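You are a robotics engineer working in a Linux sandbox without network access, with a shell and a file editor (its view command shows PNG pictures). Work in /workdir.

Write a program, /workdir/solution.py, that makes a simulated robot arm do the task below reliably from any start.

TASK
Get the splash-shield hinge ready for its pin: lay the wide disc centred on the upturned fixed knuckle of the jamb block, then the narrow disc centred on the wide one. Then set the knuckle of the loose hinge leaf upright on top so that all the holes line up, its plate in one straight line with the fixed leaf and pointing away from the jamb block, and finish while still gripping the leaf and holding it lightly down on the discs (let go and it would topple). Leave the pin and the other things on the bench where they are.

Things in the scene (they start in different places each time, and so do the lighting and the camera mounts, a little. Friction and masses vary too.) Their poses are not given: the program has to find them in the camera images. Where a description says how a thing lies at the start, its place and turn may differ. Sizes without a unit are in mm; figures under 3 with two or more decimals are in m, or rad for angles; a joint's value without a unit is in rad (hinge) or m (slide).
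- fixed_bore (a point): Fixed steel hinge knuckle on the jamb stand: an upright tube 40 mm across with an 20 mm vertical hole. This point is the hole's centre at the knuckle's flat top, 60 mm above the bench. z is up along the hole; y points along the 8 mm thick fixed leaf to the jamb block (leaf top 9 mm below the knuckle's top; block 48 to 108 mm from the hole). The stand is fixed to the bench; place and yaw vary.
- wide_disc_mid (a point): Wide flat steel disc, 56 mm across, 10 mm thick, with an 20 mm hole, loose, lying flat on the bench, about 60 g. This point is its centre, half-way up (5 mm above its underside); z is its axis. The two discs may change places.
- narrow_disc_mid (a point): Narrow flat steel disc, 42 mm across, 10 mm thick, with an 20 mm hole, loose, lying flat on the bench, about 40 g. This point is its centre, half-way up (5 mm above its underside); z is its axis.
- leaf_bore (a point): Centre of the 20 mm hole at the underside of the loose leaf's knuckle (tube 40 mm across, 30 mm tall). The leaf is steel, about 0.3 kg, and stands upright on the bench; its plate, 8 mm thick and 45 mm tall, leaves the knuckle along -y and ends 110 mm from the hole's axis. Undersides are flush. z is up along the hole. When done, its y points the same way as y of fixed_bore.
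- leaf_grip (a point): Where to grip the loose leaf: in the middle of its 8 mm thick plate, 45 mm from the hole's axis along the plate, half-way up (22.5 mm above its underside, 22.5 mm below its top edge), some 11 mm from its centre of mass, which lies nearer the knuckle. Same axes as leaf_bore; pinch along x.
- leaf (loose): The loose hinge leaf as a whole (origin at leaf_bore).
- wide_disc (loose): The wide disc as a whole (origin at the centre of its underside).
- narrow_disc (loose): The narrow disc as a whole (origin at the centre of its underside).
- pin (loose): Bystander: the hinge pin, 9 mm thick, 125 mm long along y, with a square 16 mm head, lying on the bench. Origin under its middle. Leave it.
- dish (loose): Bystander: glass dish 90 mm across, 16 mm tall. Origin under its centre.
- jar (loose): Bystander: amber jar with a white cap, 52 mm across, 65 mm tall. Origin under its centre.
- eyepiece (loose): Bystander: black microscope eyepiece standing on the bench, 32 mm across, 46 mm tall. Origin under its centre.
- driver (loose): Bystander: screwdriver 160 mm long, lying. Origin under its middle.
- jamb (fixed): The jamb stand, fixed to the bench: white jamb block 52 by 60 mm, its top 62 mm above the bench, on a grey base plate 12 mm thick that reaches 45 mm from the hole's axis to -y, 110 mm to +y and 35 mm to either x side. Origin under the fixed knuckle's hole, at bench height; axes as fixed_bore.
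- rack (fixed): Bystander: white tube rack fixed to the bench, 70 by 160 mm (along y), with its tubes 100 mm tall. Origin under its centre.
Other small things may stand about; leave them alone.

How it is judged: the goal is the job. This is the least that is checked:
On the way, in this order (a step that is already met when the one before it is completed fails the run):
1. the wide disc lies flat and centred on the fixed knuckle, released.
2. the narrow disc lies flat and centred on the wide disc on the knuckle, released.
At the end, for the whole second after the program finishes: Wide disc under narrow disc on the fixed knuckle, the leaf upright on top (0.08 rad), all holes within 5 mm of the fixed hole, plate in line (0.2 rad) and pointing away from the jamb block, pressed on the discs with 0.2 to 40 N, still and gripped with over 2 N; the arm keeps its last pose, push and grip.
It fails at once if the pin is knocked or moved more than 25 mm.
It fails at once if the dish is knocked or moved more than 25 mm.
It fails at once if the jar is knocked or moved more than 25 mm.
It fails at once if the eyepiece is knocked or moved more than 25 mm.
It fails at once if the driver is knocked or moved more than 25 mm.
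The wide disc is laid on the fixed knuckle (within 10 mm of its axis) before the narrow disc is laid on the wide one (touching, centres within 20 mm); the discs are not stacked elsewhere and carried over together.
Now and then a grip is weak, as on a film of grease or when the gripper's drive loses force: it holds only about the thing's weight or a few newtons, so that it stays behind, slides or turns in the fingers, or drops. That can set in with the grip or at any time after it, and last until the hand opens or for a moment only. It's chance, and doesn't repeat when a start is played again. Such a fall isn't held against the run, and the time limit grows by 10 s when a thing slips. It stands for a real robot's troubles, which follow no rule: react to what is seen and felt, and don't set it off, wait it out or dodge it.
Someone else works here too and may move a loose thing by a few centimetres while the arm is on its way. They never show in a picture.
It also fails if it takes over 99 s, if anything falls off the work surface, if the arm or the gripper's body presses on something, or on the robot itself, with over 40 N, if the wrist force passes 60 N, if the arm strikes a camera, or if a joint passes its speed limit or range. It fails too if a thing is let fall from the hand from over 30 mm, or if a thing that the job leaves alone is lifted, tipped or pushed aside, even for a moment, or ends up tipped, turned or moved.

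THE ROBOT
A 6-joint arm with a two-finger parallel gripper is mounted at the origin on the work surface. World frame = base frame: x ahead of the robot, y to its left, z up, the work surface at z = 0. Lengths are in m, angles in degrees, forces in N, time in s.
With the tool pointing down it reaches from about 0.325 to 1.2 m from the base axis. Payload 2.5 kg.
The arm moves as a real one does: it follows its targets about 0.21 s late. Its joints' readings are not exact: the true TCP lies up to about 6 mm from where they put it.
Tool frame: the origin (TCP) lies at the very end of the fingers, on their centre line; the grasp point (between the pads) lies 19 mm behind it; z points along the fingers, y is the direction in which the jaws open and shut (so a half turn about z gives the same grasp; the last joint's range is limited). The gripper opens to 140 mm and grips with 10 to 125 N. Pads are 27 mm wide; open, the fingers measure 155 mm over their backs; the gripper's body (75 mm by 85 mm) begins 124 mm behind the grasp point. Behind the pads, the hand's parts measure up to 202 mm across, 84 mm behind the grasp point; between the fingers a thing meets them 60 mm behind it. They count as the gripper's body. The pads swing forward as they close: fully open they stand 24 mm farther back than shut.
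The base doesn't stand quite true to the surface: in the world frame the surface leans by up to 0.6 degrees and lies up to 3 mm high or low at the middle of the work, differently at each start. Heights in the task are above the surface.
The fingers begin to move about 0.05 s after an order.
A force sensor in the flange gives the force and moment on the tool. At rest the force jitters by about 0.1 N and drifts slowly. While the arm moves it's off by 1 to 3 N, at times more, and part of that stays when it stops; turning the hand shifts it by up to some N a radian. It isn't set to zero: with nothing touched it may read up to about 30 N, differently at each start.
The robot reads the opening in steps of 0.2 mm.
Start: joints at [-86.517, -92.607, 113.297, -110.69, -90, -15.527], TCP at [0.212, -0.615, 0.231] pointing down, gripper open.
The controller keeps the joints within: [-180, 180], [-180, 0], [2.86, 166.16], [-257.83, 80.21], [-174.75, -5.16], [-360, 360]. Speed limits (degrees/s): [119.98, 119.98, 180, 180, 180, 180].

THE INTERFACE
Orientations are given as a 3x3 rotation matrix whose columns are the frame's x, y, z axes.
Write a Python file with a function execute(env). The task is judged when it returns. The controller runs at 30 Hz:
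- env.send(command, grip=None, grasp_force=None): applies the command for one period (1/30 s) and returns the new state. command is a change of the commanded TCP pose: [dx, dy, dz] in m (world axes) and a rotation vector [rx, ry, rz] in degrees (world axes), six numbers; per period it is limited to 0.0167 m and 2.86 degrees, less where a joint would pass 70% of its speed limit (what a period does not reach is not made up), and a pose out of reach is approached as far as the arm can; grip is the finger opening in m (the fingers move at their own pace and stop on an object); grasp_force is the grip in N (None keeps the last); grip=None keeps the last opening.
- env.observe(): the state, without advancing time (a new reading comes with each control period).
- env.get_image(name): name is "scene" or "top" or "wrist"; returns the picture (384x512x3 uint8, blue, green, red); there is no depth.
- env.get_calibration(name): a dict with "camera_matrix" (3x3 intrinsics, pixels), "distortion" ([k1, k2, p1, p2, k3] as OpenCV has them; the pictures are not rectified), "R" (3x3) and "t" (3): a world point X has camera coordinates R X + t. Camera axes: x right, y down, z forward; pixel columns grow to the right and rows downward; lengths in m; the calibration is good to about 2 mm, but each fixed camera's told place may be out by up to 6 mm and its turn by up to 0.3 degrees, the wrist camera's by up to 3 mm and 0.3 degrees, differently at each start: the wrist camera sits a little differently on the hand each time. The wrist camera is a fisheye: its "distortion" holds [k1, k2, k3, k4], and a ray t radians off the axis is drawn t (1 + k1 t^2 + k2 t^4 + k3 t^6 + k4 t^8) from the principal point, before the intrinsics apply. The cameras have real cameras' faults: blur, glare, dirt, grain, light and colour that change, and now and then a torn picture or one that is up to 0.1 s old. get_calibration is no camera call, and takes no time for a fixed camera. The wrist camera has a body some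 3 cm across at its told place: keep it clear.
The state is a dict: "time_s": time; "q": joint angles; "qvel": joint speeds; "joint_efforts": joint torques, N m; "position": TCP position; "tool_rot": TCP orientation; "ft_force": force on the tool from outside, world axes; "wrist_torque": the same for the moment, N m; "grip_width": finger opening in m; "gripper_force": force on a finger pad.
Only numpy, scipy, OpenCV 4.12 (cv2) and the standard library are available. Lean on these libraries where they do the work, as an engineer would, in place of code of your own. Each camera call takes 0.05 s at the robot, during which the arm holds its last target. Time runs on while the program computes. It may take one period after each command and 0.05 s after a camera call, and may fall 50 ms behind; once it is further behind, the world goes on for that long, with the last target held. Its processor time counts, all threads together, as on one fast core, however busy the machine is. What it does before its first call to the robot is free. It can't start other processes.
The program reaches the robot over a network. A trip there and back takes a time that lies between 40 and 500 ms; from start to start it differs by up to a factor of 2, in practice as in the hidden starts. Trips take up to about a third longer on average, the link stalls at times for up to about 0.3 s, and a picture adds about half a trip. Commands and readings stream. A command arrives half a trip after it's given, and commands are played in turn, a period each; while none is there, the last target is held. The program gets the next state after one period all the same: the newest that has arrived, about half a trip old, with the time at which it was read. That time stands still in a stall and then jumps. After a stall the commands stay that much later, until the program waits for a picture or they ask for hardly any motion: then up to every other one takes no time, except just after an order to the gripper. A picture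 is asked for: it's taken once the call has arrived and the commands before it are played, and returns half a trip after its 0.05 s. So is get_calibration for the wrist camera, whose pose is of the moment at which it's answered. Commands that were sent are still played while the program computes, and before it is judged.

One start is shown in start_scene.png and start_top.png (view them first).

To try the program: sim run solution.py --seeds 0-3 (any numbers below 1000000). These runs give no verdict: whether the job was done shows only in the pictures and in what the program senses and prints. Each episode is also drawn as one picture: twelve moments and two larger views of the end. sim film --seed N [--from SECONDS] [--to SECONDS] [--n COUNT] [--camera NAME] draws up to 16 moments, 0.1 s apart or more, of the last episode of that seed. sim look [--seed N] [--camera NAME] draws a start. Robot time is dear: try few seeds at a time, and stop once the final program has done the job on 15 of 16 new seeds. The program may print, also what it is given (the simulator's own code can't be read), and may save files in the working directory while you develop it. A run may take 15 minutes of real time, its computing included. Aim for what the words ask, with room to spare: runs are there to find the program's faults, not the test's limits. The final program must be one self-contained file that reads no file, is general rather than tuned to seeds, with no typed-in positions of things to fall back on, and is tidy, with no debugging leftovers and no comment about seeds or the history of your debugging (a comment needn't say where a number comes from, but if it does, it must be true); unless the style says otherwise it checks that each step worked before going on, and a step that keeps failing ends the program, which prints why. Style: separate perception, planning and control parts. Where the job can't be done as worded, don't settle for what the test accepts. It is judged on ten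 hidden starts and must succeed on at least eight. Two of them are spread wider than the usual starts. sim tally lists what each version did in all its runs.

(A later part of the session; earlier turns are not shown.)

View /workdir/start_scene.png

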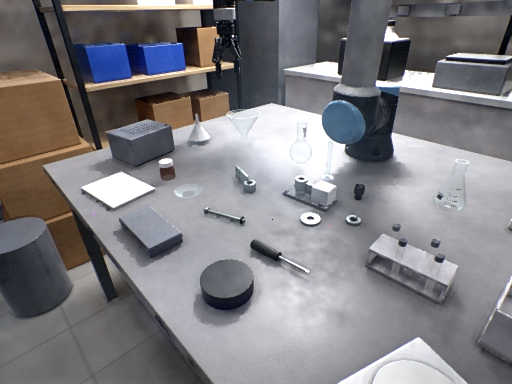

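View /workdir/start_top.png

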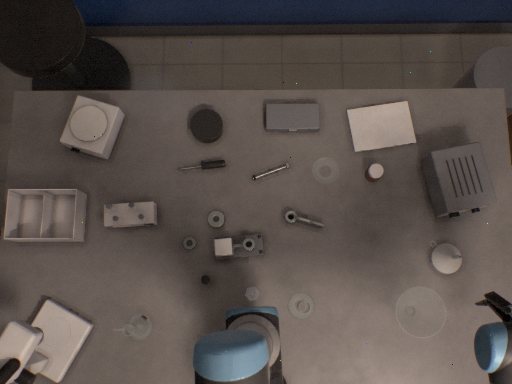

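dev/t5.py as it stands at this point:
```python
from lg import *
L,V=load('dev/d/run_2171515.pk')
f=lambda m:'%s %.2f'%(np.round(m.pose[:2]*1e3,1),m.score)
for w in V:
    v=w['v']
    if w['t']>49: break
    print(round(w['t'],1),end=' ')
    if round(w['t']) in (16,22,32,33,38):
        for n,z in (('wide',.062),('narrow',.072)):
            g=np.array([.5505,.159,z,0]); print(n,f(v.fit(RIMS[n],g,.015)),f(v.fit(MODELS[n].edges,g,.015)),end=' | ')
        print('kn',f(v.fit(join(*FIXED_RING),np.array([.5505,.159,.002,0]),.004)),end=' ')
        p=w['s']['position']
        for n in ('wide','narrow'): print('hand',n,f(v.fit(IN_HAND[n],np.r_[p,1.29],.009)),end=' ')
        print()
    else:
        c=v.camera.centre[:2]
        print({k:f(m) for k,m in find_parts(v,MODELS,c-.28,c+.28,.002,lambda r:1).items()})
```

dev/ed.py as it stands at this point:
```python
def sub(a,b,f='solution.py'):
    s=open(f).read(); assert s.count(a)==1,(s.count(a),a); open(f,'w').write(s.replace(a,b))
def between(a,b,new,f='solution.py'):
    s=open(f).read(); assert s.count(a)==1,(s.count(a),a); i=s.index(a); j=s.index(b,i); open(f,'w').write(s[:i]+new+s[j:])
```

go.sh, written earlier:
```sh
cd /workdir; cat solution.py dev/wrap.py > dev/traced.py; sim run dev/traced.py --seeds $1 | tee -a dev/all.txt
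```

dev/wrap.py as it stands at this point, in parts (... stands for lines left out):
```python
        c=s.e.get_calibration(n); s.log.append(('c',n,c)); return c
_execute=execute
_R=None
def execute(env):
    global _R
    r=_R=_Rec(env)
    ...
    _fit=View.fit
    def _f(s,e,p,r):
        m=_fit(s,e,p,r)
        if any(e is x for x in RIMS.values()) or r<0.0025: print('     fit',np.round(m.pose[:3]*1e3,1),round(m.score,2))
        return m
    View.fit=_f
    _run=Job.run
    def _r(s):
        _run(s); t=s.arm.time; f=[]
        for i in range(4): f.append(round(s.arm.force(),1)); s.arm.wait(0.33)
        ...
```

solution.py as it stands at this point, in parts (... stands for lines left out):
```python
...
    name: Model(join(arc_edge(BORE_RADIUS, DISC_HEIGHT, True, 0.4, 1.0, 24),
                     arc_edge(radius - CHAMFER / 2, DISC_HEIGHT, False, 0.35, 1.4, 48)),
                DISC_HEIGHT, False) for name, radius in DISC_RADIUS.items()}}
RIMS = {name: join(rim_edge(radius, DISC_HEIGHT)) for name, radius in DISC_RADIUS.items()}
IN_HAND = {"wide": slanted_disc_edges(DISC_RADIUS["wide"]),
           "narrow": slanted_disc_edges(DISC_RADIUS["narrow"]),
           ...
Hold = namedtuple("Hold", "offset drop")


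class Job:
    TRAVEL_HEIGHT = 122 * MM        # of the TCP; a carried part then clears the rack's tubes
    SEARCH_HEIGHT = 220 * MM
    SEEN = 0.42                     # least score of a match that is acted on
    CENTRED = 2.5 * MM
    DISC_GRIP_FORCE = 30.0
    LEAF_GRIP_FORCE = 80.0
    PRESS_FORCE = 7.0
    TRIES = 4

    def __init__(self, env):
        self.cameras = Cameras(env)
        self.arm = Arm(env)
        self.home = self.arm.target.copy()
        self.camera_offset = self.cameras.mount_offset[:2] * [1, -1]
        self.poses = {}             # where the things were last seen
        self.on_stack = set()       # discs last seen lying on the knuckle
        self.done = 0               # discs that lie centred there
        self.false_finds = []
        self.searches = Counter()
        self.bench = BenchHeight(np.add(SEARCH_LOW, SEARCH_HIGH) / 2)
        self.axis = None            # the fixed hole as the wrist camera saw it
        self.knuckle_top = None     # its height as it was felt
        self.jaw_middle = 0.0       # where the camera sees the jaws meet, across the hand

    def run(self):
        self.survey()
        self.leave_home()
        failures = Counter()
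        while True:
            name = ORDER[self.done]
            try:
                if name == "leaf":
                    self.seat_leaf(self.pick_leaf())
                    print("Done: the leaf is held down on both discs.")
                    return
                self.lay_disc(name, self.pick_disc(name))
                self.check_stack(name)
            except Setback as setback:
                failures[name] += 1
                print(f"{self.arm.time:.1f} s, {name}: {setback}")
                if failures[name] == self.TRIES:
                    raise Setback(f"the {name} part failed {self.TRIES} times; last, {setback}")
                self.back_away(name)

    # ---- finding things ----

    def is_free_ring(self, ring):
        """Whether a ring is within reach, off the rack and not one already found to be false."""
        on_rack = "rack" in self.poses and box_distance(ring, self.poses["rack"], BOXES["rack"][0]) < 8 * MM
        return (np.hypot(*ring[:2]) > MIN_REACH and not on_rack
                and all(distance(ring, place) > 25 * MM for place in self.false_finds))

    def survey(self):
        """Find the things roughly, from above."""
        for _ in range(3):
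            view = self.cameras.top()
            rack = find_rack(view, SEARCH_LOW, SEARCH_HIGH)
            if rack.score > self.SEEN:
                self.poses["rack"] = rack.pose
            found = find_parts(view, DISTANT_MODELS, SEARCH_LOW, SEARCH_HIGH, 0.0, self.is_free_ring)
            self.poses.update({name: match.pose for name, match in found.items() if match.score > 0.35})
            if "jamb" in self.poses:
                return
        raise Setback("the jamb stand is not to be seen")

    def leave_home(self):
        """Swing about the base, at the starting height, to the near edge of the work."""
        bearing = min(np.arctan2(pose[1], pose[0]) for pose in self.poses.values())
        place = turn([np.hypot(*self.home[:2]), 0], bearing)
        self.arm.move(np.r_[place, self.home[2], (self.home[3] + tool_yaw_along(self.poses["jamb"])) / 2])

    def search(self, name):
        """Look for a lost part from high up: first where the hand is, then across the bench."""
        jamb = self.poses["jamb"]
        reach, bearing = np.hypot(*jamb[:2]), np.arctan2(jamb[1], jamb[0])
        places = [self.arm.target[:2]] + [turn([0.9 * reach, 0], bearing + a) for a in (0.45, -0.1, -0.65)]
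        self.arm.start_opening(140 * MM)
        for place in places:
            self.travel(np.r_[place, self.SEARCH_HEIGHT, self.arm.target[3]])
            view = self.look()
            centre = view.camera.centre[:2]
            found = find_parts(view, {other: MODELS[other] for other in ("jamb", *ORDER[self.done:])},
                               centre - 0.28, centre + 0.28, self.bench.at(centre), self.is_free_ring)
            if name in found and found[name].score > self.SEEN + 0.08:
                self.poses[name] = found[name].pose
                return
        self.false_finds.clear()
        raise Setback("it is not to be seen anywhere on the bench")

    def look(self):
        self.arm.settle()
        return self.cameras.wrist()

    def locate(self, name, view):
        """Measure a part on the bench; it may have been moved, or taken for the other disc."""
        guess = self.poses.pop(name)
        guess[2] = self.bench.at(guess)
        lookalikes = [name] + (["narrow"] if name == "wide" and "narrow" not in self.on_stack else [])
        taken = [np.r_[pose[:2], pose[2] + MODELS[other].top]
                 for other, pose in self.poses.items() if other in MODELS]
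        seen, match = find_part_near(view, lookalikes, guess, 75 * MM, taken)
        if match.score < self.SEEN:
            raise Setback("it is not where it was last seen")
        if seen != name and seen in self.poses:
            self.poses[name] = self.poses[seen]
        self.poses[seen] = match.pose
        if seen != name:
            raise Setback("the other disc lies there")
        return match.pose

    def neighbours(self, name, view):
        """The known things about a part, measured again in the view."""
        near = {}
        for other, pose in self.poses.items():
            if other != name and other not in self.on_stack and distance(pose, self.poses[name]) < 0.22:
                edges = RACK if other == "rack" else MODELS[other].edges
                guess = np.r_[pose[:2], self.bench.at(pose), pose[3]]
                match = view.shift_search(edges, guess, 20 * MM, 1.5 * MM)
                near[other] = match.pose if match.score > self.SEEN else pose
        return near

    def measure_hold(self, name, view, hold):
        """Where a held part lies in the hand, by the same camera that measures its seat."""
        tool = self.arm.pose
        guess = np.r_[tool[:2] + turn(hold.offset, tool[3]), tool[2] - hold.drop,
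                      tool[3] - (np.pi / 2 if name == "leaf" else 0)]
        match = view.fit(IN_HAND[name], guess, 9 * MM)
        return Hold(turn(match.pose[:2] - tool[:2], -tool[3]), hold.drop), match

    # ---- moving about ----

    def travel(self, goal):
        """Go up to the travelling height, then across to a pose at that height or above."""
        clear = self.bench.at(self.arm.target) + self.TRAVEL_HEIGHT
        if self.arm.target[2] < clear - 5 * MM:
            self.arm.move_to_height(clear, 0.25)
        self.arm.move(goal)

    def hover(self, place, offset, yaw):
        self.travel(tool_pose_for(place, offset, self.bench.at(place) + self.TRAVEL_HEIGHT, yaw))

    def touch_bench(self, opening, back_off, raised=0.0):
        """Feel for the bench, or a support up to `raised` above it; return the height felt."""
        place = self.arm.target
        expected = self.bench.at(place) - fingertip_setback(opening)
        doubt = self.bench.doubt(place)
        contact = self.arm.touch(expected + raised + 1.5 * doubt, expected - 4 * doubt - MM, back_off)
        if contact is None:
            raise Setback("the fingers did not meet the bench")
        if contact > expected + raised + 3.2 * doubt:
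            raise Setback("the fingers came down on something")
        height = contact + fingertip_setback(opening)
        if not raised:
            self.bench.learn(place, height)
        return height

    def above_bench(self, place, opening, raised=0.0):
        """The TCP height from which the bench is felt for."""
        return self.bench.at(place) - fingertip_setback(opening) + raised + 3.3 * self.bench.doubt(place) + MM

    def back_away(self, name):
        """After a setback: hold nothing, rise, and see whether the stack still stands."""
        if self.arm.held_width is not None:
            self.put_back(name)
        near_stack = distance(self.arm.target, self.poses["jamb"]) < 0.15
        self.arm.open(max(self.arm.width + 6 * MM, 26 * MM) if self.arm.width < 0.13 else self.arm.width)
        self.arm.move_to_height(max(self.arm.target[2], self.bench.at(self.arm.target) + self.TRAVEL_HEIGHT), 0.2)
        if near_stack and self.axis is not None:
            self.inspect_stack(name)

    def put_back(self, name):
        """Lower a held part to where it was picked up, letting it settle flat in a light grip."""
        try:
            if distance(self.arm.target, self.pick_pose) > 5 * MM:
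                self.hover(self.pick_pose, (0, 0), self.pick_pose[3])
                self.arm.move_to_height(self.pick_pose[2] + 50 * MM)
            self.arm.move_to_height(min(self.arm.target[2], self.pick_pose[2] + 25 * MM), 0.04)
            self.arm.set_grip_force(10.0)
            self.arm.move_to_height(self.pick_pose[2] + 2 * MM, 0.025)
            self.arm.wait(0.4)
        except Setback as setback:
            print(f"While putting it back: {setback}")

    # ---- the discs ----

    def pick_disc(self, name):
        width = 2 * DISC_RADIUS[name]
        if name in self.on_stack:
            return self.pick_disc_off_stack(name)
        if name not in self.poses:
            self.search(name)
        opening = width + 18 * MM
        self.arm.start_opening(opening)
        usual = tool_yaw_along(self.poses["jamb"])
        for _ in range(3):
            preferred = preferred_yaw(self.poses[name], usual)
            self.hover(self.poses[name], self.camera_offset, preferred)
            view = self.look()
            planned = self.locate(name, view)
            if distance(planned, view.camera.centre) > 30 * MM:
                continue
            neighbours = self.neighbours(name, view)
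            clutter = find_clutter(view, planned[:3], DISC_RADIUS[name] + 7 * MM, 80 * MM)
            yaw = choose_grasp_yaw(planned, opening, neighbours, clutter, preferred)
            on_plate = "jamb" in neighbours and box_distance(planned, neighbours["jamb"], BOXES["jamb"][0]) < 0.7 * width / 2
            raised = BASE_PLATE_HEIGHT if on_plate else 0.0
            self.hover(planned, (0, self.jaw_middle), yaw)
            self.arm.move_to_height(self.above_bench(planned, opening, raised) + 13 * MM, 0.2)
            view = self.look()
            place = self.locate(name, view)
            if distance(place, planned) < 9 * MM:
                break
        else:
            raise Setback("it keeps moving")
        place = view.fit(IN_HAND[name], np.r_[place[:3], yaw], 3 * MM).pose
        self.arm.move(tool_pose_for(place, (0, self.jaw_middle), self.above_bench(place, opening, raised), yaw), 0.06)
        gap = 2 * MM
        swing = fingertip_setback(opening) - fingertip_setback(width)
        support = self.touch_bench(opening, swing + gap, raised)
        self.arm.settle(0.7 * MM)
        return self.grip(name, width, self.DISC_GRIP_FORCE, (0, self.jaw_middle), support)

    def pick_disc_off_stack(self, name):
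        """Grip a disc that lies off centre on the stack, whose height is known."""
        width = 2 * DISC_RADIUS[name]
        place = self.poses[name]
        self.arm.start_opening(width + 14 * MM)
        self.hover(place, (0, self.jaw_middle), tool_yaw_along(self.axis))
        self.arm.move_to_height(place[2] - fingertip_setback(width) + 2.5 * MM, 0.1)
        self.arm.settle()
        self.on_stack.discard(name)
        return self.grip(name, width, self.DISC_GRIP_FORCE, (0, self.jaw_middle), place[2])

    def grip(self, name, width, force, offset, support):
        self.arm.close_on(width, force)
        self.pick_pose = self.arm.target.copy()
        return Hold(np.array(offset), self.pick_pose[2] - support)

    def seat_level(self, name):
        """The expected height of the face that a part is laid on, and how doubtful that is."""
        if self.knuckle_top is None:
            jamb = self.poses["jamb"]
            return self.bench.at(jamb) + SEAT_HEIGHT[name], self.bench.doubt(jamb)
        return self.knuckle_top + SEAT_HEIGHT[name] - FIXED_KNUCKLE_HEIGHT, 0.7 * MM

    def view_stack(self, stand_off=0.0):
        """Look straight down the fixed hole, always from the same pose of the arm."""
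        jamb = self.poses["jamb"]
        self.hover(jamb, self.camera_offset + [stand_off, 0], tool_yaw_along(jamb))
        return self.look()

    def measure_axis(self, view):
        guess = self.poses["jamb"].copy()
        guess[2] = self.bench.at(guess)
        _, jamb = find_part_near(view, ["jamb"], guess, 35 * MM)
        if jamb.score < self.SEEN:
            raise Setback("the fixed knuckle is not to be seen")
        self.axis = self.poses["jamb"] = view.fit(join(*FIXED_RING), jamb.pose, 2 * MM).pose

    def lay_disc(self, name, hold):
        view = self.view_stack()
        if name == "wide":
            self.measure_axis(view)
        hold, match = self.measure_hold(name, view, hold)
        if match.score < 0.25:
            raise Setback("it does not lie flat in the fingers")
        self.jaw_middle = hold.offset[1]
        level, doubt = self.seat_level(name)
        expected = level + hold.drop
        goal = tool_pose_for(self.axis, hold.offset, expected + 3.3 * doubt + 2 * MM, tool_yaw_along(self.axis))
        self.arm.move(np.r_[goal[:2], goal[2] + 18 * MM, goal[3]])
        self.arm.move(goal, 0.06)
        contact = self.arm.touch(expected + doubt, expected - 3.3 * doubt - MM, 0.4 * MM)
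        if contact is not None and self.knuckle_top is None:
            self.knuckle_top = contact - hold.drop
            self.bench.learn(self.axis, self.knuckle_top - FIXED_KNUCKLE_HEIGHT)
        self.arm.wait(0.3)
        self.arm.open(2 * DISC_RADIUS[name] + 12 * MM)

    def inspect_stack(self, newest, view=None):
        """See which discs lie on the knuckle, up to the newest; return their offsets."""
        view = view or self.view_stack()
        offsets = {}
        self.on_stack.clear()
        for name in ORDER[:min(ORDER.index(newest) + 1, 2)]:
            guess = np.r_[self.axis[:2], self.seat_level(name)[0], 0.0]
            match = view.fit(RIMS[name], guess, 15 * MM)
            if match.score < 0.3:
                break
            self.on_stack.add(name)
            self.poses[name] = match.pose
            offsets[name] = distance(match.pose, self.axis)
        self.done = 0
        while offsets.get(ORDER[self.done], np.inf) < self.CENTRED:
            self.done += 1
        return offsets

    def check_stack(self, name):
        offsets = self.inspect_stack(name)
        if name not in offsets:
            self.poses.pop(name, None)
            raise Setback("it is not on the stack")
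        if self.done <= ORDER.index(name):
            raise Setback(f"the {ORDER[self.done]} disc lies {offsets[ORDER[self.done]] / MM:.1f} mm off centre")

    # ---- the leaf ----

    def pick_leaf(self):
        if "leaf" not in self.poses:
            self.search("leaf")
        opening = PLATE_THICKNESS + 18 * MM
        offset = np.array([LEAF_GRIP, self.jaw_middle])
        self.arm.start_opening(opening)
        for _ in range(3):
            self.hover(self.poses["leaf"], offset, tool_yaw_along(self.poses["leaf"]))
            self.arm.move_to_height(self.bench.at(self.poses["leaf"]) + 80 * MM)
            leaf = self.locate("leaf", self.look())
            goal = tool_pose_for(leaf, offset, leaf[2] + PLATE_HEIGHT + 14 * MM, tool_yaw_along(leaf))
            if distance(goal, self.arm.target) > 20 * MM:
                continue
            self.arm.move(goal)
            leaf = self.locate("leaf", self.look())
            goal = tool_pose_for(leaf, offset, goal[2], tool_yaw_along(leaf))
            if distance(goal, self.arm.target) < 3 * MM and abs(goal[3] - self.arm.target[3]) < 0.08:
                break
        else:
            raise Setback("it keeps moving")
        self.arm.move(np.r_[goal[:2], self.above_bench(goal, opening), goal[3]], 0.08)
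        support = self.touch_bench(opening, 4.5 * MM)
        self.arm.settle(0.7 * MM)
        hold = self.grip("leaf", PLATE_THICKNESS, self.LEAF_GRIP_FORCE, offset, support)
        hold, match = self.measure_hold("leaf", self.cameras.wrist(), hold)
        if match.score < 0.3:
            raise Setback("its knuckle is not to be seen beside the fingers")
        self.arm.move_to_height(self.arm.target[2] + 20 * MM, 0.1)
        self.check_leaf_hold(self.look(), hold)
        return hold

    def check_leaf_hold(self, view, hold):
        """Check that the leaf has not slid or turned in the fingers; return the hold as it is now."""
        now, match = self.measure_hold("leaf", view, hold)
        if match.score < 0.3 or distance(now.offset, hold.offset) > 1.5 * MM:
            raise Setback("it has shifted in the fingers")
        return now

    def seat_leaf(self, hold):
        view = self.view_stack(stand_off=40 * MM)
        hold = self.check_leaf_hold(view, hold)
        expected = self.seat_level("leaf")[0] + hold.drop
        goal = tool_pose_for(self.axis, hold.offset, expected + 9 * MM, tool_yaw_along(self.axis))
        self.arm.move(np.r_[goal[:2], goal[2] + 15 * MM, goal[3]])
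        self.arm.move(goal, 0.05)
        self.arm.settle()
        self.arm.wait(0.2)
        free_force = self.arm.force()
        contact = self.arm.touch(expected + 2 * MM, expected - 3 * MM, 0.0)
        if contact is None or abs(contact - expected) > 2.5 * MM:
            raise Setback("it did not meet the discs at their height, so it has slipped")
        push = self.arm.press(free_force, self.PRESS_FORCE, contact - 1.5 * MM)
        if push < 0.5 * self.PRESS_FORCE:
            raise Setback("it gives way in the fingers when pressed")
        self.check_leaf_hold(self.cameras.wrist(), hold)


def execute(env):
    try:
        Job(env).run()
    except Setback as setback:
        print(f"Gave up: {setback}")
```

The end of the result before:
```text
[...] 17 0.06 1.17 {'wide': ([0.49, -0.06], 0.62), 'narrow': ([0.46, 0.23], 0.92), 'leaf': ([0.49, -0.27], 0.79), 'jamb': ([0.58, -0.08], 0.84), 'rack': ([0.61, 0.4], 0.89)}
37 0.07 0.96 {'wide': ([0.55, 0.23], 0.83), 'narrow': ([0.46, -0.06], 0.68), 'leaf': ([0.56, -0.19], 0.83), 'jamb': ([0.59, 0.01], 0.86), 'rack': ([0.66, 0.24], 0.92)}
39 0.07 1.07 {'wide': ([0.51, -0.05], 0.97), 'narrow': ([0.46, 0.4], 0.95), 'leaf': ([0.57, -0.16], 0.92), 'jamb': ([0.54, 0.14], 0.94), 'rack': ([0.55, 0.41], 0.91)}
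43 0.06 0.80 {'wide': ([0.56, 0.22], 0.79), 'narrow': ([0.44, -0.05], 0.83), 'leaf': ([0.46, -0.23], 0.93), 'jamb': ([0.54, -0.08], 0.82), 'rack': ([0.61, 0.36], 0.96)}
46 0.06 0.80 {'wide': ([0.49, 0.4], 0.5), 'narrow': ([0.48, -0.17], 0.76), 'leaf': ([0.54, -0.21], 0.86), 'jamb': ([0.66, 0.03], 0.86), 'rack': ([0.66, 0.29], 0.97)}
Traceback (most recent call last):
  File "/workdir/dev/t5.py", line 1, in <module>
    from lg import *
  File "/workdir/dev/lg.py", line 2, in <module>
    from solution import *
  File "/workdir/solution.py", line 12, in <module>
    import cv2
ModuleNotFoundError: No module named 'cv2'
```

```bash
cd /workdir; python3 dev/t5.py
```

```text
5.6 {'wide': '[363.1 394.3] 0.90', 'narrow': '[565.1 486.7] 0.38', 'leaf': '[274.9 303. ] 0.46', 'jamb': '[497.8 403.3] 0.33'}
7.9 {'wide': '[363.4 393.2] 0.89', 'narrow': '[576.9 409.5] 0.44', 'leaf': '[588.4 345.1] 0.40', 'jamb': '[542.8 462.7] 0.28'}
15.9 wide [543.  150.8] 0.47 [550.1 158.8] 0.41 | narrow [549.1 158.4] 0.49 [550.2 158.7] 0.70 | kn [550.4 158.7] 0.84 hand wide [553.2  91. ] 0.85 hand narrow [555.1  94.4] 0.48 
21.8 wide [550.4 159.8] 0.82 [550.1 159.7] 0.88 | narrow [543.3 167. ] 0.51 [548.6 159. ] 0.44 | kn [549.5 159.8] 0.41 hand wide [534.8 101.2] 0.16 hand narrow [544.5  98. ] 0.08 
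23.6 {'wide': '[263.8 107.3] 0.53', 'narrow': '[516.6 -50. ] 0.90', 'leaf': '[449.3 -78.8] 0.88', 'jamb': '[553.4 166. ] 0.60'}
25.9 {'wide': '[266.9 107.8] 0.47', 'narrow': '[517.4 -49.6] 0.94', 'leaf': '[ 277.7 -159.1] 0.44', 'jamb': '[555.7  93.9] 0.30'}
32.5 wide [550.4 159.9] 0.80 [550.1 160. ] 0.86 | narrow [543.3 168.2] 0.48 [548.4 159.2] 0.43 | kn [549.6 160.1] 0.40 hand wide [544.9  89.6] 0.39 hand narrow [544.3  88.7] 0.86 
37.8 wide [546.5 161.8] 0.60 [549.5 159.6] 0.74 | narrow [549.9 159. ] 0.84 [549.8 159.1] 0.89 | kn [550.  158.7] 0.87 hand wide [537.7  94.7] 0.10 hand narrow [544.2  99.4] 0.09 
38.2 wide [545.6 162.5] 0.58 [549.5 159.8] 0.73 | narrow [549.9 159.1] 0.83 [549.8 159.2] 0.88 | kn [550.  158.8] 0.86 hand wide [538.8  94.4] 0.11 hand narrow [547.4  94.1] 0.08 
39.1 {'wide': '[549.3 159.8] 0.82', 'narrow': '[381.9 152.6] 0.51', 'leaf': '[452.   61.4] 0.49', 'jamb': '[573.8 189.9] 0.37'}
40.0 {'wide': '[549.5 159.8] 0.84', 'narrow': '[381.  152.6] 0.50', 'leaf': '[446.3  62.4] 0.49', 'jamb': '[573.9 189.8] 0.39'}
41.5 {'wide': '[567.6 117.3] 0.36', 'narrow': '[444.2 -90.2] 0.84', 'leaf': '[301.5  47.7] 0.43', 'jamb': '[548.7 161.7] 0.86'}
43.7 {'wide': '[550.7 341.8] 0.47', 'narrow': '[399.  132.4] 0.50', 'leaf': '[139.  305.6] 0.42', 'jamb': '[399.3 186.4] 0.34'}
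45.8 {'wide': '[261.2 109.6] 0.58', 'narrow': '[445.3 -90.7] 0.86', 'leaf': '[548.8 205.6] 0.42', 'jamb': '[550.9 160.6] 0.91'}
47.9 {'wide': '[263.2 106. ] 0.55', 'narrow': '[ 700.2 -329.1] 0.43', 'leaf': '[448.2 -78.9] 0.91', 'jamb': '[ 703.6 -329.4] 0.35'}
48.3 {'wide': '[263.2 106. ] 0.55', 'narrow': '[ 701.2 -331.1] 0.43', 'leaf': '[448.2 -78.9] 0.92', 'jamb': '[ 258.8 -216.5] 0.38'}
```

```bash
cd /workdir; cat > dev/e3.py <<'E'
from ed import *
between("class Job:","def execute",'''class Job:
    TRAVEL_HEIGHT = 122 * MM        # of the TCP; a carried part then clears the rack's tubes
    SEARCH_HEIGHT = 220 * MM
    SEEN = 0.56                     # least score of a match that is acted on
    GLIMPSED = 0.42                 # least score of a match that is worth a closer look
    CENTRED = 2.5 * MM              # a disc farther than this from the axis is laid again
    DISC_GRIP_FORCE = 30.0
    LEAF_GRIP_FORCE = 80.0
    PRESS_FORCE = 7.0
    TRIES = 5

    def __init__(self, env):
        self.cameras = Cameras(env)
        self.arm = Arm(env)
        self.camera_offset = self.cameras.mount_offset[:2] * [1, -1]
        self.bench = BenchHeight(np.add(SEARCH_LOW, SEARCH_HIGH) / 2)
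        self.poses = {}             # where the things were last seen
        self.false_finds = []       # places that did not bear a closer look
        self.origins = {}           # the tool's pose when it took each part off the bench
        self.on_stack = set()       # discs last seen lying on the knuckle
        self.done = 0               # how many of them lie centred
        self.axis = None            # the jamb's pose as the wrist camera saw it
        self.knuckle_top = None     # the fixed knuckle's height as it was felt
        self.jaw_middle = 0.0       # where the camera sees the jaws meet, across the hand

    def run(self):
        self.survey()
        self.leave_home()
        failures = Counter()
        while True:
            name = ORDER[self.done]
            try:
                if name == "leaf":
                    self.seat_leaf(self.pick_leaf())
                    print("Done: the leaf is held down on both discs.")
                    return
                if name == "wide" and "narrow" in self.on_stack:
                    self.take_narrow_disc_away()
                self.lay_disc(name, self.pick_disc(name))
                self.check_stack(name)
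            except Setback as setback:
                print(f"{self.arm.time:.1f} s, {name} part: {setback}")
                failures[name] += 1
                self.back_away()
                if failures[name] == self.TRIES:
                    raise Setback(f"the {name} part failed {self.TRIES} times; last, {setback}")

    # ---- finding things ----

    def is_free_ring(self, ring):
        """Whether a ring is within reach, off the rack and not one already found to be false."""
        if "rack" in self.poses and box_distance(ring, self.poses["rack"], BOXES["rack"][0]) < 8 * MM:
            return False
        return (np.hypot(*ring[:2]) > MIN_REACH
                and all(distance(ring, place) > 25 * MM for place in self.false_finds))

    def survey(self):
        """Find the things roughly, from above."""
        for _ in range(3):
            view = self.cameras.top()
            rack = find_rack(view, SEARCH_LOW, SEARCH_HIGH)
            if rack.score > self.SEEN:
                self.poses["rack"] = rack.pose
            found = find_parts(view, DISTANT_MODELS, SEARCH_LOW, SEARCH_HIGH, 0.0, self.is_free_ring)
            self.poses.update({name: match.pose for name, match in found.items()
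                               if match.score > (self.SEEN if name == "jamb" else self.GLIMPSED)})
            if "jamb" in self.poses:
                return
        raise Setback("the jamb stand is not to be seen")

    def leave_home(self):
        """Swing about the base, at the starting height, to the near side of the work."""
        home = self.arm.target
        bearing = min(np.arctan2(pose[1], pose[0]) for pose in self.poses.values())
        yaw = (home[3] + tool_yaw_along(self.poses["jamb"])) / 2
        self.arm.move(np.r_[turn([np.hypot(*home[:2]), 0], bearing), home[2], yaw])

    def search(self, name):
        """Look for a lost part from high up: first where the hand is, then across the bench."""
        jamb = self.poses["jamb"]
        reach, bearing = np.hypot(*jamb[:2]), np.arctan2(jamb[1], jamb[0])
        places = [turn([max(0.9 * reach, 0.5), 0], bearing + angle) for angle in (0.45, -0.1, -0.65)]
        places.sort(key=lambda place: distance(place, self.arm.target))
        models = {other: MODELS[other] for other in ORDER[self.done:]}
        self.arm.start_opening(140 * MM)
        for place in [self.arm.target[:2]] + places:
            self.travel(np.r_[place, self.SEARCH_HEIGHT, self.arm.target[3]])
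            view = self.look()
            centre = view.camera.centre[:2]
            knuckle = view.camera.slide(np.r_[jamb[:2], jamb[2] + SEAT_HEIGHT["narrow"]], 15 * MM)
            found = find_parts(view, models, centre - 0.28, centre + 0.28, self.bench.at(centre),
                               lambda ring: self.is_free_ring(ring) and distance(ring, knuckle) > 25 * MM)
            if name in found and found[name].score > self.SEEN:
                self.poses[name] = found[name].pose
                return
        self.false_finds.clear()
        raise Setback("it is not to be seen anywhere on the bench")

    def look(self):
        self.arm.settle()
        return self.cameras.wrist()

    def locate(self, name, view):
        """Measure a part on the bench; it may have been moved, or taken for the other disc."""
        guess = self.poses.pop(name)
        guess[2] = self.bench.at(guess)
        lookalikes = ["wide", "narrow"] if name == "wide" else [name]
        taken = [np.r_[pose[:2], pose[2] + MODELS[other].top]
                 for other, pose in self.poses.items() if other in MODELS]
        seen, match = find_part_near(view, lookalikes, guess, 75 * MM, taken)
        if match.score < self.SEEN:
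            self.false_finds.append(guess)
            raise Setback("it is not where it was last seen")
        if seen != name and seen in self.poses:
            self.poses[name] = self.poses[seen]
        self.poses[seen] = match.pose
        if seen != name:
            raise Setback("the other disc lies there")
        return match.pose.copy()

    def neighbours(self, name, view):
        """The known things about a part, measured again in the view."""
        near = {}
        for other, pose in self.poses.items():
            if other != name and other not in self.on_stack and distance(pose, self.poses[name]) < 0.22:
                edges = RACK if other == "rack" else MODELS[other].edges
                guess = np.r_[pose[:2], self.bench.at(pose), pose[3]]
                match = view.shift_search(edges, guess, 20 * MM, 1.5 * MM)
                near[other] = match.pose if match.score > self.GLIMPSED else pose
        return near

    def measure_hold(self, name, view, hold):
        """Where a held part lies in the hand, by the same camera that measures its seat."""
        tool = self.arm.pose
        guess = np.r_[tool[:2] + turn(hold.offset, tool[3]), tool[2] - hold.drop,
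                      tool[3] - (np.pi / 2 if name == "leaf" else 0)]
        match = view.fit(IN_HAND[name], guess, 9 * MM)
        if match.score < self.GLIMPSED:
            raise Setback("it does not lie level in the fingers")
        return Hold(turn(match.pose[:2] - tool[:2], -tool[3]), hold.drop)

    # ---- moving about ----

    def rise(self):
        clear = self.bench.at(self.arm.target) + self.TRAVEL_HEIGHT
        if self.arm.target[2] < clear - 5 * MM:
            self.arm.move_to_height(clear, 0.25)

    def travel(self, goal):
        """Go up to the travelling height, then across to a pose at that height or above."""
        self.rise()
        self.arm.move(goal)

    def hover(self, place, offset, yaw):
        self.travel(tool_pose_for(place, offset, self.bench.at(place) + self.TRAVEL_HEIGHT, yaw))

    def above_bench(self, place, opening, raised=0.0):
        """The TCP height from which the bench is felt for."""
        margin = 3.3 * self.bench.doubt(place) + MM
        return self.bench.at(place) - fingertip_setback(opening) + raised + margin

    def touch_bench(self, opening, back_off, raised=0.0):
        """Feel for the bench, or a support up to `raised` above it; return the height felt."""
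        place = self.arm.target
        expected = self.bench.at(place) - fingertip_setback(opening)
        doubt = self.bench.doubt(place)
        contact = self.arm.touch(expected + raised + 1.5 * doubt, expected - 4 * doubt - MM, back_off)
        if contact is None:
            raise Setback("the fingers did not meet the bench")
        height = contact + fingertip_setback(opening)
        if not raised:
            self.bench.learn(place, height)
        return height

    def grip(self, name, width, force, offset, support):
        """Close on a part that stands at height `support`."""
        self.arm.close_on(width, force)
        self.carried = name
        if name in self.on_stack:
            self.on_stack.remove(name)
        else:
            self.origins[name] = self.arm.target.copy()
        return Hold(np.array(offset), self.arm.target[2] - support)

    def release(self, opening):
        """Open the fingers; a part that was being carried should now be below them."""
        if self.carried:
            tool = self.arm.pose
            place = tool[:2] + turn([LEAF_GRIP if self.carried == "leaf" else 0, 0], tool[3])
            self.poses[self.carried] = np.r_[place, self.bench.at(place), tool[3] - np.pi / 2]
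            self.carried = None
        self.arm.open(opening)

    def put_back(self):
        """Lower the held part to where it came from, letting it settle flat in a light grip."""
        origin = self.origins[self.carried]
        if distance(self.arm.target, origin) > 5 * MM:
            self.hover(origin, (0, 0), origin[3])
            self.arm.move_to_height(origin[2] + 50 * MM)
        self.arm.move_to_height(min(self.arm.target[2], origin[2] + 25 * MM), 0.04)
        self.arm.set_grip_force(10.0)
        self.arm.move_to_height(origin[2] + 2 * MM, 0.025)
        self.arm.wait(0.4)

    def back_away(self):
        """After a setback: hold nothing, rise, and see whether the stack still stands."""
        by_stack = self.carried and self.axis is not None and distance(self.arm.target, self.axis) < 0.15
        if self.arm.held_width is not None:
            by_stack = False
            try:
                self.put_back()
            except Setback as setback:
                print(f"While putting it back: {setback}")
        self.release(np.clip(self.arm.width + 8 * MM, 26 * MM, 140 * MM))
        self.rise()
        if by_stack:
            self.inspect_stack(self.view_stack())

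    # ---- the stack ----

    def seat_level(self, name):
        """The expected height of the face that a part is laid on, and how doubtful that is."""
        if self.knuckle_top is None:
            jamb = self.poses["jamb"]
            return self.bench.at(jamb) + SEAT_HEIGHT[name], self.bench.doubt(jamb)
        return self.knuckle_top + SEAT_HEIGHT[name] - FIXED_KNUCKLE_HEIGHT, 0.7 * MM

    def view_stack(self, stand_off=0.0):
        """Look straight down the fixed hole, or from `stand_off` farther from the block."""
        jamb = self.poses["jamb"]
        self.hover(jamb, self.camera_offset + [stand_off, 0], tool_yaw_along(jamb))
        return self.look()

    def measure_axis(self, view):
        guess = self.poses["jamb"].copy()
        guess[2] = self.bench.at(guess)
        _, jamb = find_part_near(view, ["jamb"], guess, 35 * MM)
        if jamb.score < self.SEEN:
            raise Setback("the fixed knuckle is not to be seen")
        self.axis = self.poses["jamb"] = view.fit(join(*FIXED_RING), jamb.pose, 2 * MM).pose

    def inspect_stack(self, view):
        """See which discs lie on the knuckle and whether they are centred."""
        seats = {name: np.r_[self.axis[:2], self.seat_level(name)[0], 0.0] for name in DISC_RADIUS}
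        wide, narrow = (view.fit(MODELS[name].edges, seats[name], 15 * MM) for name in ORDER[:2])
        seen = {"wide": wide} if wide.score > self.SEEN else {}
        if "wide" in self.on_stack and "narrow" in self.origins and narrow.score > self.SEEN:
            # Only the wide disc's rim shows under the narrow one.
            rim = view.refine(WIDE_RIM, self.poses["wide"])
            if seen or rim.score > 0.35:
                seen = {"wide": rim, "narrow": narrow}
        for name in self.on_stack - set(seen):
            del self.poses[name]
        self.on_stack = set(seen)
        self.poses.update({name: match.pose for name, match in seen.items()})
        accepted, self.done = self.done, 0
        for name, match in seen.items():
            if distance(match.pose, self.axis) > self.CENTRED + (MM if self.done < accepted else 0):
                break
            self.done += 1

    def check_stack(self, newest):
        self.inspect_stack(self.view_stack())
        if self.done <= ORDER.index(newest):
            name = ORDER[self.done]
            if name not in self.on_stack:
                raise Setback(f"the {name} disc is not on the stack")
            raise Setback(f"the {name} disc lies {distance(self.poses[name], self.axis) / MM:.1f} mm off centre")

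    # ---- the discs ----

    def pick_disc(self, name):
        if name in self.on_stack:
            return self.pick_disc_off_stack(name)
        if name not in self.poses:
            self.search(name)
        width = 2 * DISC_RADIUS[name]
        opening = width + 18 * MM
        offset = (0, self.jaw_middle)
        self.arm.start_opening(opening)
        place, raised = self.approach_disc(name, opening)
        self.arm.move(tool_pose_for(place, offset, self.above_bench(place, opening, raised), place[3]), 0.06)
        swing = fingertip_setback(opening) - fingertip_setback(width)
        support = self.touch_bench(opening, swing + 2 * MM, raised)
        self.arm.settle(0.7 * MM)
        return self.grip(name, width, self.DISC_GRIP_FORCE, offset, support)

    def approach_disc(self, name, opening):
        """Bring the open fingers just above a disc, turned clear of its neighbours.

        Returns the disc's pose, with the tool's yaw, and how high a step it may lie on.
        """
        for _ in range(4):
            preferred = preferred_yaw(self.poses[name], tool_yaw_along(self.poses["jamb"]))
            self.hover(self.poses[name], self.camera_offset, preferred)
            view = self.look()
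            planned = self.locate(name, view)
            if distance(planned, view.camera.centre) > 30 * MM:
                continue
            neighbours = self.neighbours(name, view)
            clutter = find_clutter(view, planned[:3], DISC_RADIUS[name] + 7 * MM, 80 * MM)
            yaw = choose_grasp_yaw(planned, opening, neighbours, clutter, preferred)
            on_plate = box_distance(planned, neighbours.get("jamb", self.poses["jamb"]), BOXES["jamb"][0]) < 15 * MM
            raised = BASE_PLATE_HEIGHT if on_plate else 0.0
            self.hover(planned, (0, self.jaw_middle), yaw)
            self.arm.move_to_height(self.above_bench(planned, opening, raised) + 13 * MM, 0.2)
            view = self.look()
            place = self.locate(name, view)
            if distance(place, planned) < 9 * MM:
                return view.fit(IN_HAND[name], np.r_[place[:3], yaw], 3 * MM).pose, raised
        raise Setback("it keeps moving")

    def pick_disc_off_stack(self, name):
        """Grip the top disc of the stack, whose height is known."""
        width = 2 * DISC_RADIUS[name]
        place, offset = self.poses[name], (0, self.jaw_middle)
        self.arm.start_opening(width + 14 * MM)
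        self.hover(place, offset, tool_yaw_along(self.axis))
        self.arm.move_to_height(place[2] - fingertip_setback(width) + 2.5 * MM, 0.1)
        self.arm.settle()
        return self.grip(name, width, self.DISC_GRIP_FORCE, offset, place[2])

    def take_narrow_disc_away(self):
        self.pick_disc_off_stack("narrow")
        self.put_back()
        self.release(2 * DISC_RADIUS["narrow"] + 12 * MM)
        self.inspect_stack(self.view_stack())

    def lay_disc(self, name, hold):
        view = self.view_stack()
        if name == "wide":
            self.measure_axis(view)
        hold = self.measure_hold(name, view, hold)
        self.jaw_middle = hold.offset[1]
        level, doubt = self.seat_level(name)
        expected = level + hold.drop
        goal = tool_pose_for(self.axis, hold.offset, expected + 3.3 * doubt + 2 * MM, tool_yaw_along(self.axis))
        self.arm.move(goal + [0, 0, 18 * MM, 0])
        self.arm.move(goal, 0.06)
        # A disc that slides in the fingers is not felt; it is let go all the same, and checked by eye.
        contact = self.arm.touch(expected + doubt, expected - 3.3 * doubt - MM, 0.4 * MM)
        if contact is not None and self.knuckle_top is None:
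            self.knuckle_top = contact - hold.drop
            self.bench.learn(self.axis, self.knuckle_top - FIXED_KNUCKLE_HEIGHT)
        self.arm.wait(0.3)
        self.release(2 * DISC_RADIUS[name] + 12 * MM)

    # ---- the leaf ----

    def pick_leaf(self):
        if "leaf" not in self.poses:
            self.search("leaf")
        opening = PLATE_THICKNESS + 18 * MM
        offset = (LEAF_GRIP, self.jaw_middle)
        self.arm.start_opening(opening)
        goal = self.approach_leaf(offset)
        self.arm.move(np.r_[goal[:2], self.above_bench(goal, opening), goal[3]], 0.08)
        support = self.touch_bench(opening, 4.5 * MM)
        self.arm.settle(0.7 * MM)
        hold = self.grip("leaf", PLATE_THICKNESS, self.LEAF_GRIP_FORCE, offset, support)
        hold = self.measure_hold("leaf", self.cameras.wrist(), hold)
        self.arm.move_to_height(self.arm.target[2] + 20 * MM, 0.1)
        self.check_leaf_hold(self.look(), hold)
        return hold

    def approach_leaf(self, offset):
        """Bring the open fingers just above the plate; return the tool pose that suits it."""
        for _ in range(4):
            self.hover(self.poses["leaf"], offset, tool_yaw_along(self.poses["leaf"]))
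            leaf = self.locate("leaf", self.look())
            goal = tool_pose_for(leaf, offset, leaf[2] + PLATE_HEIGHT + 14 * MM, tool_yaw_along(leaf))
            if distance(goal, self.arm.target) > 25 * MM or abs(goal[3] - self.arm.target[3]) > 0.3:
                continue
            self.arm.move(goal, 0.2)
            leaf = self.locate("leaf", self.look())
            goal = tool_pose_for(leaf, offset, goal[2], tool_yaw_along(leaf))
            if distance(goal, self.arm.target) < 4 * MM and abs(goal[3] - self.arm.target[3]) < 0.08:
                return goal
        raise Setback("it keeps moving")

    def check_leaf_hold(self, view, hold):
        """Check that the leaf has not slid or turned in the fingers; return the hold as it is now."""
        now = self.measure_hold("leaf", view, hold)
        if distance(now.offset, hold.offset) > 1.5 * MM:
            raise Setback("it has shifted in the fingers")
        return now

    def seat_leaf(self, hold):
        view = self.view_stack(stand_off=40 * MM)
        hold = self.check_leaf_hold(view, hold)
        expected = self.seat_level("leaf")[0] + hold.drop
        goal = tool_pose_for(self.axis, hold.offset, expected + 9 * MM, tool_yaw_along(self.axis))
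        self.arm.move(goal + [0, 0, 15 * MM, 0])
        self.arm.move(goal, 0.05)
        self.arm.settle()
        self.arm.wait(0.2)
        free_force = self.arm.force()
        contact = self.arm.touch(expected + 2 * MM, expected - 3 * MM, 0.0)
        if contact is None or abs(contact - expected) > 2.5 * MM:
            raise Setback("it did not meet the discs at their height, so it has slipped")
        push = self.arm.press(free_force, self.PRESS_FORCE, contact - 1.5 * MM)
        if push < 0.5 * self.PRESS_FORCE:
            raise Setback("it gives way in the fingers when pressed")
        self.check_leaf_hold(self.cameras.wrist(), hold)


''')
sub("        self.on_stack = set()       #","        self.carried = None         # the part that was gripped last, until the fingers open\n        self.on_stack = set()       #")
sub('''RIMS = {name: join(rim_edge(radius, DISC_HEIGHT)) for name, radius in DISC_RADIUS.items()}''','''WIDE_RIM = join(rim_edge(DISC_RADIUS["wide"], DISC_HEIGHT))''')
sub("if any(e is x for x in RIMS.values()) or r<0.0025: print","if 1: print",'dev/wrap.py')
sub("    _run=Job.run\n","""    _ref=View.refine
    def _g(s,e,*a):
        m=_ref(s,e,*a)
        if e is WIDE_RIM: print('     rim',np.round(m.pose[:3]*1e3,1),round(m.score,2))
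        return m
    View.refine=_g
    _run=Job.run
""",'dev/wrap.py')
E
python3 dev/e3.py; sh dev/go.sh 0-2
```

```text
seed 0: ran (61.36 s, 0.63 s of it while the program computed)
  peaks (forces smoothed over 0.04 s; joint_speed as a share of its limit): {'wrist_N': 17.48, 'joint_speed': 0.58}
  printed:
    0.0-0.0 find_parts 0.0000 -> wide:M([373.2 399.4 0.0 0.0d] 0.97) narrow:M([524.7 -52.1 0.0 0.0d] 0.88) leaf:M([455.5 -81.4 0.0 36.0d] 0.92) jamb:M([560.1 160.5 0.0 -16.5d] 0.87)
    5.8-5.8 find_part_near 0.0750 -> (wide M([362.7 394.2 0.0 0.0d] 0.90))
    5.8-5.8 choose_grasp_yaw 0.0740 1.2828 -> 1.7017
    8.1-8.1 find_part_near 0.0750 -> (wide M([364.1 392.6 0.0 0.0d] 0.90))
         fit [364.2 392.    0. ] 0.9
    8.7-12.2 touch 0.0012 -0.0231 0.0046 -> -0.0019
    8.7-12.2 touch_bench 0.0740 0.0046 0.0000 -> 0.0032
    16.1-16.1 find_part_near 0.0350 -> (jamb M([550.7 159.8 2.0 -16.0d] 0.80))
         fit [550.4 158.7   2. ] 0.84
         fit [553.4  91.1 124.5] 0.85
    16.1-16.1 measure_hold wide -> ([ 1.1 -0.7] -0.0006)
    17.3-19.6 touch 0.0629 0.0553 0.0004 -> 0.0614
         fit [549.8 159.8  62. ] 0.87
         fit [548.4 158.9  72. ] 0.44
    22.0-22.0 inspect_stack  -> None
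    23.9-23.9 find_part_near 0.0750 -> (narrow M([516.7 -50.0 1.3 0.0d] 0.91))
    23.9-23.9 choose_grasp_yaw 0.0600 1.2917 -> 1.3440
    26.1-26.1 find_part_near 0.0750 -> (narrow M([517.0 -50.2 1.3 0.0d] 0.95))
         fit [516.8 -50.9   1.3] 0.92
    26.6-29.4 touch 0.0004 -0.0086 0.0039 -> -0.0025
    26.6-29.4 touch_bench 0.0600 0.0039 0.0000 -> 0.0006
         fit [544.1  88.  123. ] 0.87
    33.0-33.0 measure_hold narrow -> ([ 0.3 -0.6] 0.0008)
    34.3-36.0 touch 0.0735 0.0695 0.0004 -> 0.0722
         fit [549.4 159.5  62. ] 0.74
         fit [549.7 159.   72. ] 0.89
         rim [549.7 160.   62. ] 0.57
    38.5-38.5 inspect_stack  -> None
    40.4-40.4 find_part_near 0.0750 -> (leaf M([448.7 -80.0 0.6 35.7d] 0.91))
    41.9-41.9 find_part_near 0.0750 -> (leaf M([448.9 -80.1 0.6 35.7d] 0.90))
    42.9-44.8 touch 0.0017 -0.0047 0.0045 -> -0.0003
    42.9-44.8 touch_bench 0.0260 0.0045 -> -0.0001
         fit [449.1 -80.3   0.1] 0.79
    45.9-45.9 measure_hold leaf -> ([44.9 -0.6] 0.0043)
         fit [448.8 -80.   19.8] 0.76
    48.9-48.9 measure_hold leaf -> ([44.9 -0.7] 0.0043)
         fit [545.1  93.2 119.5] 0.68
    51.5-51.5 measure_hold leaf -> ([45.5 -0.2] 0.0043)
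    53.2-55.9 touch 0.0883 0.0833 0.0000 -> 0.0854
    55.9-57.9 press -23.4214 7.0000 0.0839 -> 6.0198
         fit [550.5 157.9  81. ] 0.77
    58.1-58.1 measure_hold leaf -> ([44.9 -0.2] 0.0043)
    Done: the leaf is held down on both discs.
    END 57.9 [-17.4, -17.5, -17.4, -17.5] 78.59605550765991 0.005952000000000001
    log dev/d/run_2174624.pk
seed 1: ran (104.76 s, 1.07 s of it while the program computed)
  peaks (forces smoothed over 0.04 s; joint_speed as a share of its limit): {'wrist_N': 28.56, 'joint_speed': 0.4}
  printed:
    0.1-0.1 find_parts 0.0000 -> wide:M([464.5 314.0 0.0 0.0d] 0.94) narrow:M([470.6 74.2 0.0 0.0d] 0.93) leaf:M([606.0 -273.4 0.0 -12.0d] 0.94) jamb:M([692.2 184.4 0.0 15.0d] 0.91)
    6.0-6.0 find_part_near 0.0750 -> (wide M([463.4 303.1 0.0 0.0d] 0.92))
    6.0-6.0 choose_grasp_yaw 0.0740 1.8326 -> 3.2463
    9.2-9.2 find_part_near 0.0750 -> (wide M([465.3 300.2 0.0 0.0d] 0.91))
         fit [466.1 300.3   0. ] 0.88
    9.9-15.0 touch 0.0002 -0.0206 0.0046 -> -0.0061
    9.9-15.0 touch_bench 0.0740 0.0046 0.0000 -> -0.0009
    19.2-19.2 find_part_near 0.0350 -> (jamb M([691.8 175.2 -0.6 15.8d] 0.84))
         fit [692.  174.5  -0.6] 0.87
         fit [720.4 119.9 121.9] 0.85
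    19.2-19.2 measure_hold wide -> ([-0.1  2. ] -0.0006)
    20.4-23.7 touch 0.0605 0.0521 0.0004 -> 0.0574
         fit [691.2 175.2  58. ] 0.91
         fit [689.8 173.9  68. ] 0.5
    26.4-26.4 inspect_stack  -> None
    28.5-28.5 find_part_near 0.0750 -> (narrow M([469.2 65.2 -1.0 0.0d] 0.94))
    28.5-28.5 choose_grasp_yaw 0.0600 1.8471 -> 2.5277
    31.2-31.2 find_part_near 0.0750 -> (narrow M([469.6 63.6 -1.0 0.0d] 0.91))
         fit [470.3  63.2  -1. ] 0.88
    31.7-34.2 touch -0.0019 -0.0108 0.0039 -> -0.0042
    31.7-34.2 touch_bench 0.0600 0.0039 0.0000 -> -0.0011
         fit [721.4 110.7 119.3] 0.83
    38.1-38.1 measure_hold narrow -> ([0.2 1.7] 0.0008)
    39.3-41.2 touch 0.0695 0.0655 0.0004 -> 0.0685
         fit [690.9 175.2  58. ] 0.78
         fit [690.9 174.7  68. ] 0.9
         rim [691.4 175.7  58. ] 0.64
    43.9-43.9 inspect_stack  -> None
    46.6-46.6 find_part_near 0.0750 -> (leaf M([607.0 -281.0 -1.7 -12.4d] 0.94))
    48.2-48.2 find_part_near 0.0750 -> (leaf M([607.0 -281.3 -1.7 -12.6d] 0.85))
    49.2-51.9 touch 0.0007 -0.0098 0.0045 -> -0.0017
    49.2-51.9 touch_bench 0.0260 0.0045 -> -0.0015
         fit [ 606.3 -281.3   -1.3] 0.91
    53.3-53.3 measure_hold leaf -> ([44.9  2.5] 0.0043)
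         fit [ 605.7 -281.3   18.3] 0.88
    56.4-56.4 measure_hold leaf -> ([44.6  2.7] 0.0043)
         fit [719.  114.9 115.8] 0.79
    59.9-59.9 measure_hold leaf -> ([45.2  2.9] 0.0043)
    61.6-62.1 touch 0.0842 0.0792 0.0000 -> 0.0906
    62.1 s, leaf part: it did not meet the discs at their height, so it has slipped
    While putting it back: the hand met something on its way down
    69.5-69.5 find_part_near 0.0750 -> (leaf M([608.0 -282.7 -1.6 -12.5d] 0.95))
    72.8-72.8 find_part_near 0.0750 -> (leaf M([607.9 -283.1 -1.6 -12.7d] 0.86))
    73.8-75.7 touch -0.0005 -0.0061 0.0045 -> -0.0018
    73.8-75.7 touch_bench 0.0260 0.0045 -> -0.0015
         fit [ 607.  -283.    -1.4] 0.91
    77.0-77.0 measure_hold leaf -> ([45.   2.8] 0.0043)
         fit [ 606.2 -281.2   18.2] 0.77
    78.4-78.4 measure_hold leaf -> ([46.4  3.7] 0.0043)
    78.0 s, leaf part: it has shifted in the fingers
    While putting it back: the hand met something on its way down
    81.3-81.3 find_part_near 0.0750 -> (leaf M([610.8 -284.4 -1.6 -9.9d] 0.95))
    83.0-83.0 find_part_near 0.0750 -> (leaf M([610.7 -284.9 -1.6 -10.0d] 0.86))
    84.0-85.7 touch -0.0007 -0.0057 0.0045 -> -0.0018
    84.0-85.7 touch_bench 0.0260 0.0045 -> -0.0016
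         fit [ 610.  -285.1   -1.4] 0.9
    87.0-87.0 measure_hold leaf -> ([44.8  2.5] 0.0043)
         fit [ 609.7 -284.9   18.2] 0.89
    90.2-90.2 measure_hold leaf -> ([44.8  2.4] 0.0043)
         fit [719.3 115.3 115.8] 0.81
    93.6-93.6 measure_hold leaf -> ([45.6  2.5] 0.0043)
    95.4-98.4 touch 0.0842 0.0792 0.0000 -> 0.0816
    98.4-100.9 press -7.2041 7.0000 0.0801 -> 5.2889
         fit [692.4 173.6  77.2] 0.83
    101.3-101.3 measure_hold leaf -> ([44.8  2.6] 0.0043)
    Done: the leaf is held down on both discs.
    END 100.9 [-1.9, -1.7, -1.9, -1.7] 78.57631802558899 0.005952000000000001
    log dev/d/run_2175549.pk
seed 2: ran (67.26 s, 0.36 s of it while the program computed)
  peaks (forces smoothed over 0.04 s; joint_speed as a share of its limit): {'wrist_N': 20.27, 'joint_speed': 0.57}; upsets: ['wide_disc was moved 19 mm at 4.2 s']
  printed:
    0.1-0.1 find_parts 0.0000 -> wide:M([503.7 256.8 0.0 0.0d] 0.95) narrow:M([499.7 -15.1 0.0 0.0d] 0.85) leaf:M([618.8 -247.6 0.0 54.0d] 0.87) jamb:M([613.4 137.0 0.0 -15.0d] 0.89)
    5.3-5.3 find_part_near 0.0750 -> (wide M([507.8 245.7 0.0 0.0d] 0.88))
    5.3-5.3 choose_grasp_yaw 0.0740 1.3090 -> 1.3090
    7.8-7.8 find_part_near 0.0750 -> (wide M([507.6 245.5 0.0 0.0d] 0.87))
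         fit [507.4 244.8   0. ] 0.85
    8.3-13.0 touch -0.0002 -0.0194 0.0046 -> -0.0058
    8.3-13.0 touch_bench 0.0740 0.0046 0.0000 -> -0.0006
    16.7-16.7 find_part_near 0.0350 -> (jamb M([602.2 135.4 -0.5 -13.9d] 0.84))
         fit [602.1 134.6  -0.5] 0.82
         fit [608.5  66.4 122. ] 0.77
    16.7-16.7 measure_hold wide -> ([ 0. -1.] -0.0006)
    18.0-20.4 touch 0.0601 0.0541 0.0004 -> 0.0584
         fit [601.8 135.2  59. ] 0.84
         fit [601.1 136.9  69. ] 0.49
    23.1-23.1 inspect_stack  -> None
    25.0-25.0 find_part_near 0.0750 -> (narrow M([488.8 -14.8 -0.8 0.0d] 0.89))
    25.0-25.0 choose_grasp_yaw 0.0600 1.3281 -> 1.4328
    27.4-27.4 find_part_near 0.0750 -> (narrow M([487.7 -14.2 -0.8 0.0d] 0.90))
         fit [487.6 -14.9  -0.8] 0.86
    28.0-31.3 touch -0.0017 -0.0109 0.0039 -> -0.0059
    28.0-31.3 touch_bench 0.0600 0.0039 0.0000 -> -0.0028
         fit [598.4  63.3 120. ] 0.71
    34.8-34.8 measure_hold narrow -> ([-0.2 -1.1] 0.0008)
    36.0-38.0 touch 0.0705 0.0665 0.0004 -> 0.0695
         fit [602.3 135.4  59. ] 0.71
         fit [601.8 135.   69. ] 0.86
         rim [602.4 135.8  59. ] 0.55
    40.6-40.6 inspect_stack  -> None
    43.0-43.0 find_part_near 0.0750 -> (leaf M([608.9 -245.0 -3.6 54.1d] 0.87))
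    44.7-44.7 find_part_near 0.0750 -> (leaf M([608.9 -245.4 -3.6 54.0d] 0.77))
    45.7-48.4 touch -0.0016 -0.0109 0.0045 -> -0.0042
    45.7-48.4 touch_bench 0.0260 0.0045 -> -0.0040
         fit [ 609.  -245.9   -3.7] 0.8
    49.7-49.7 measure_hold leaf -> ([44.9 -0.7] 0.0043)
         fit [ 608.8 -245.6   15.8] 0.76
    52.9-52.9 measure_hold leaf -> ([44.7 -0.8] 0.0043)
         fit [599.5  68.8 116.5] 0.71
    55.9-55.9 measure_hold leaf -> ([45.5 -0.5] 0.0043)
    57.7-61.0 touch 0.0853 0.0803 0.0000 -> 0.0824
    61.0-63.4 press -20.6793 7.0000 0.0809 -> 5.5397
         fit [602.3 133.8  77.9] 0.65
    63.9-63.9 measure_hold leaf -> ([44.9 -0.5] 0.0043)
    Done: the leaf is held down on both discs.
    END 63.4 [-15.1, -15.0, -15.1, -14.9] 79.6167540550232 0.005704
    log dev/d/run_2174684.pk
seed 0 drawn, picture: /workdir/pics/film_6_0.png
seed 1 drawn, picture: /workdir/pics/film_6_1.png
seed 2 drawn, picture: /workdir/pics/film_6_2.png
3 run
```

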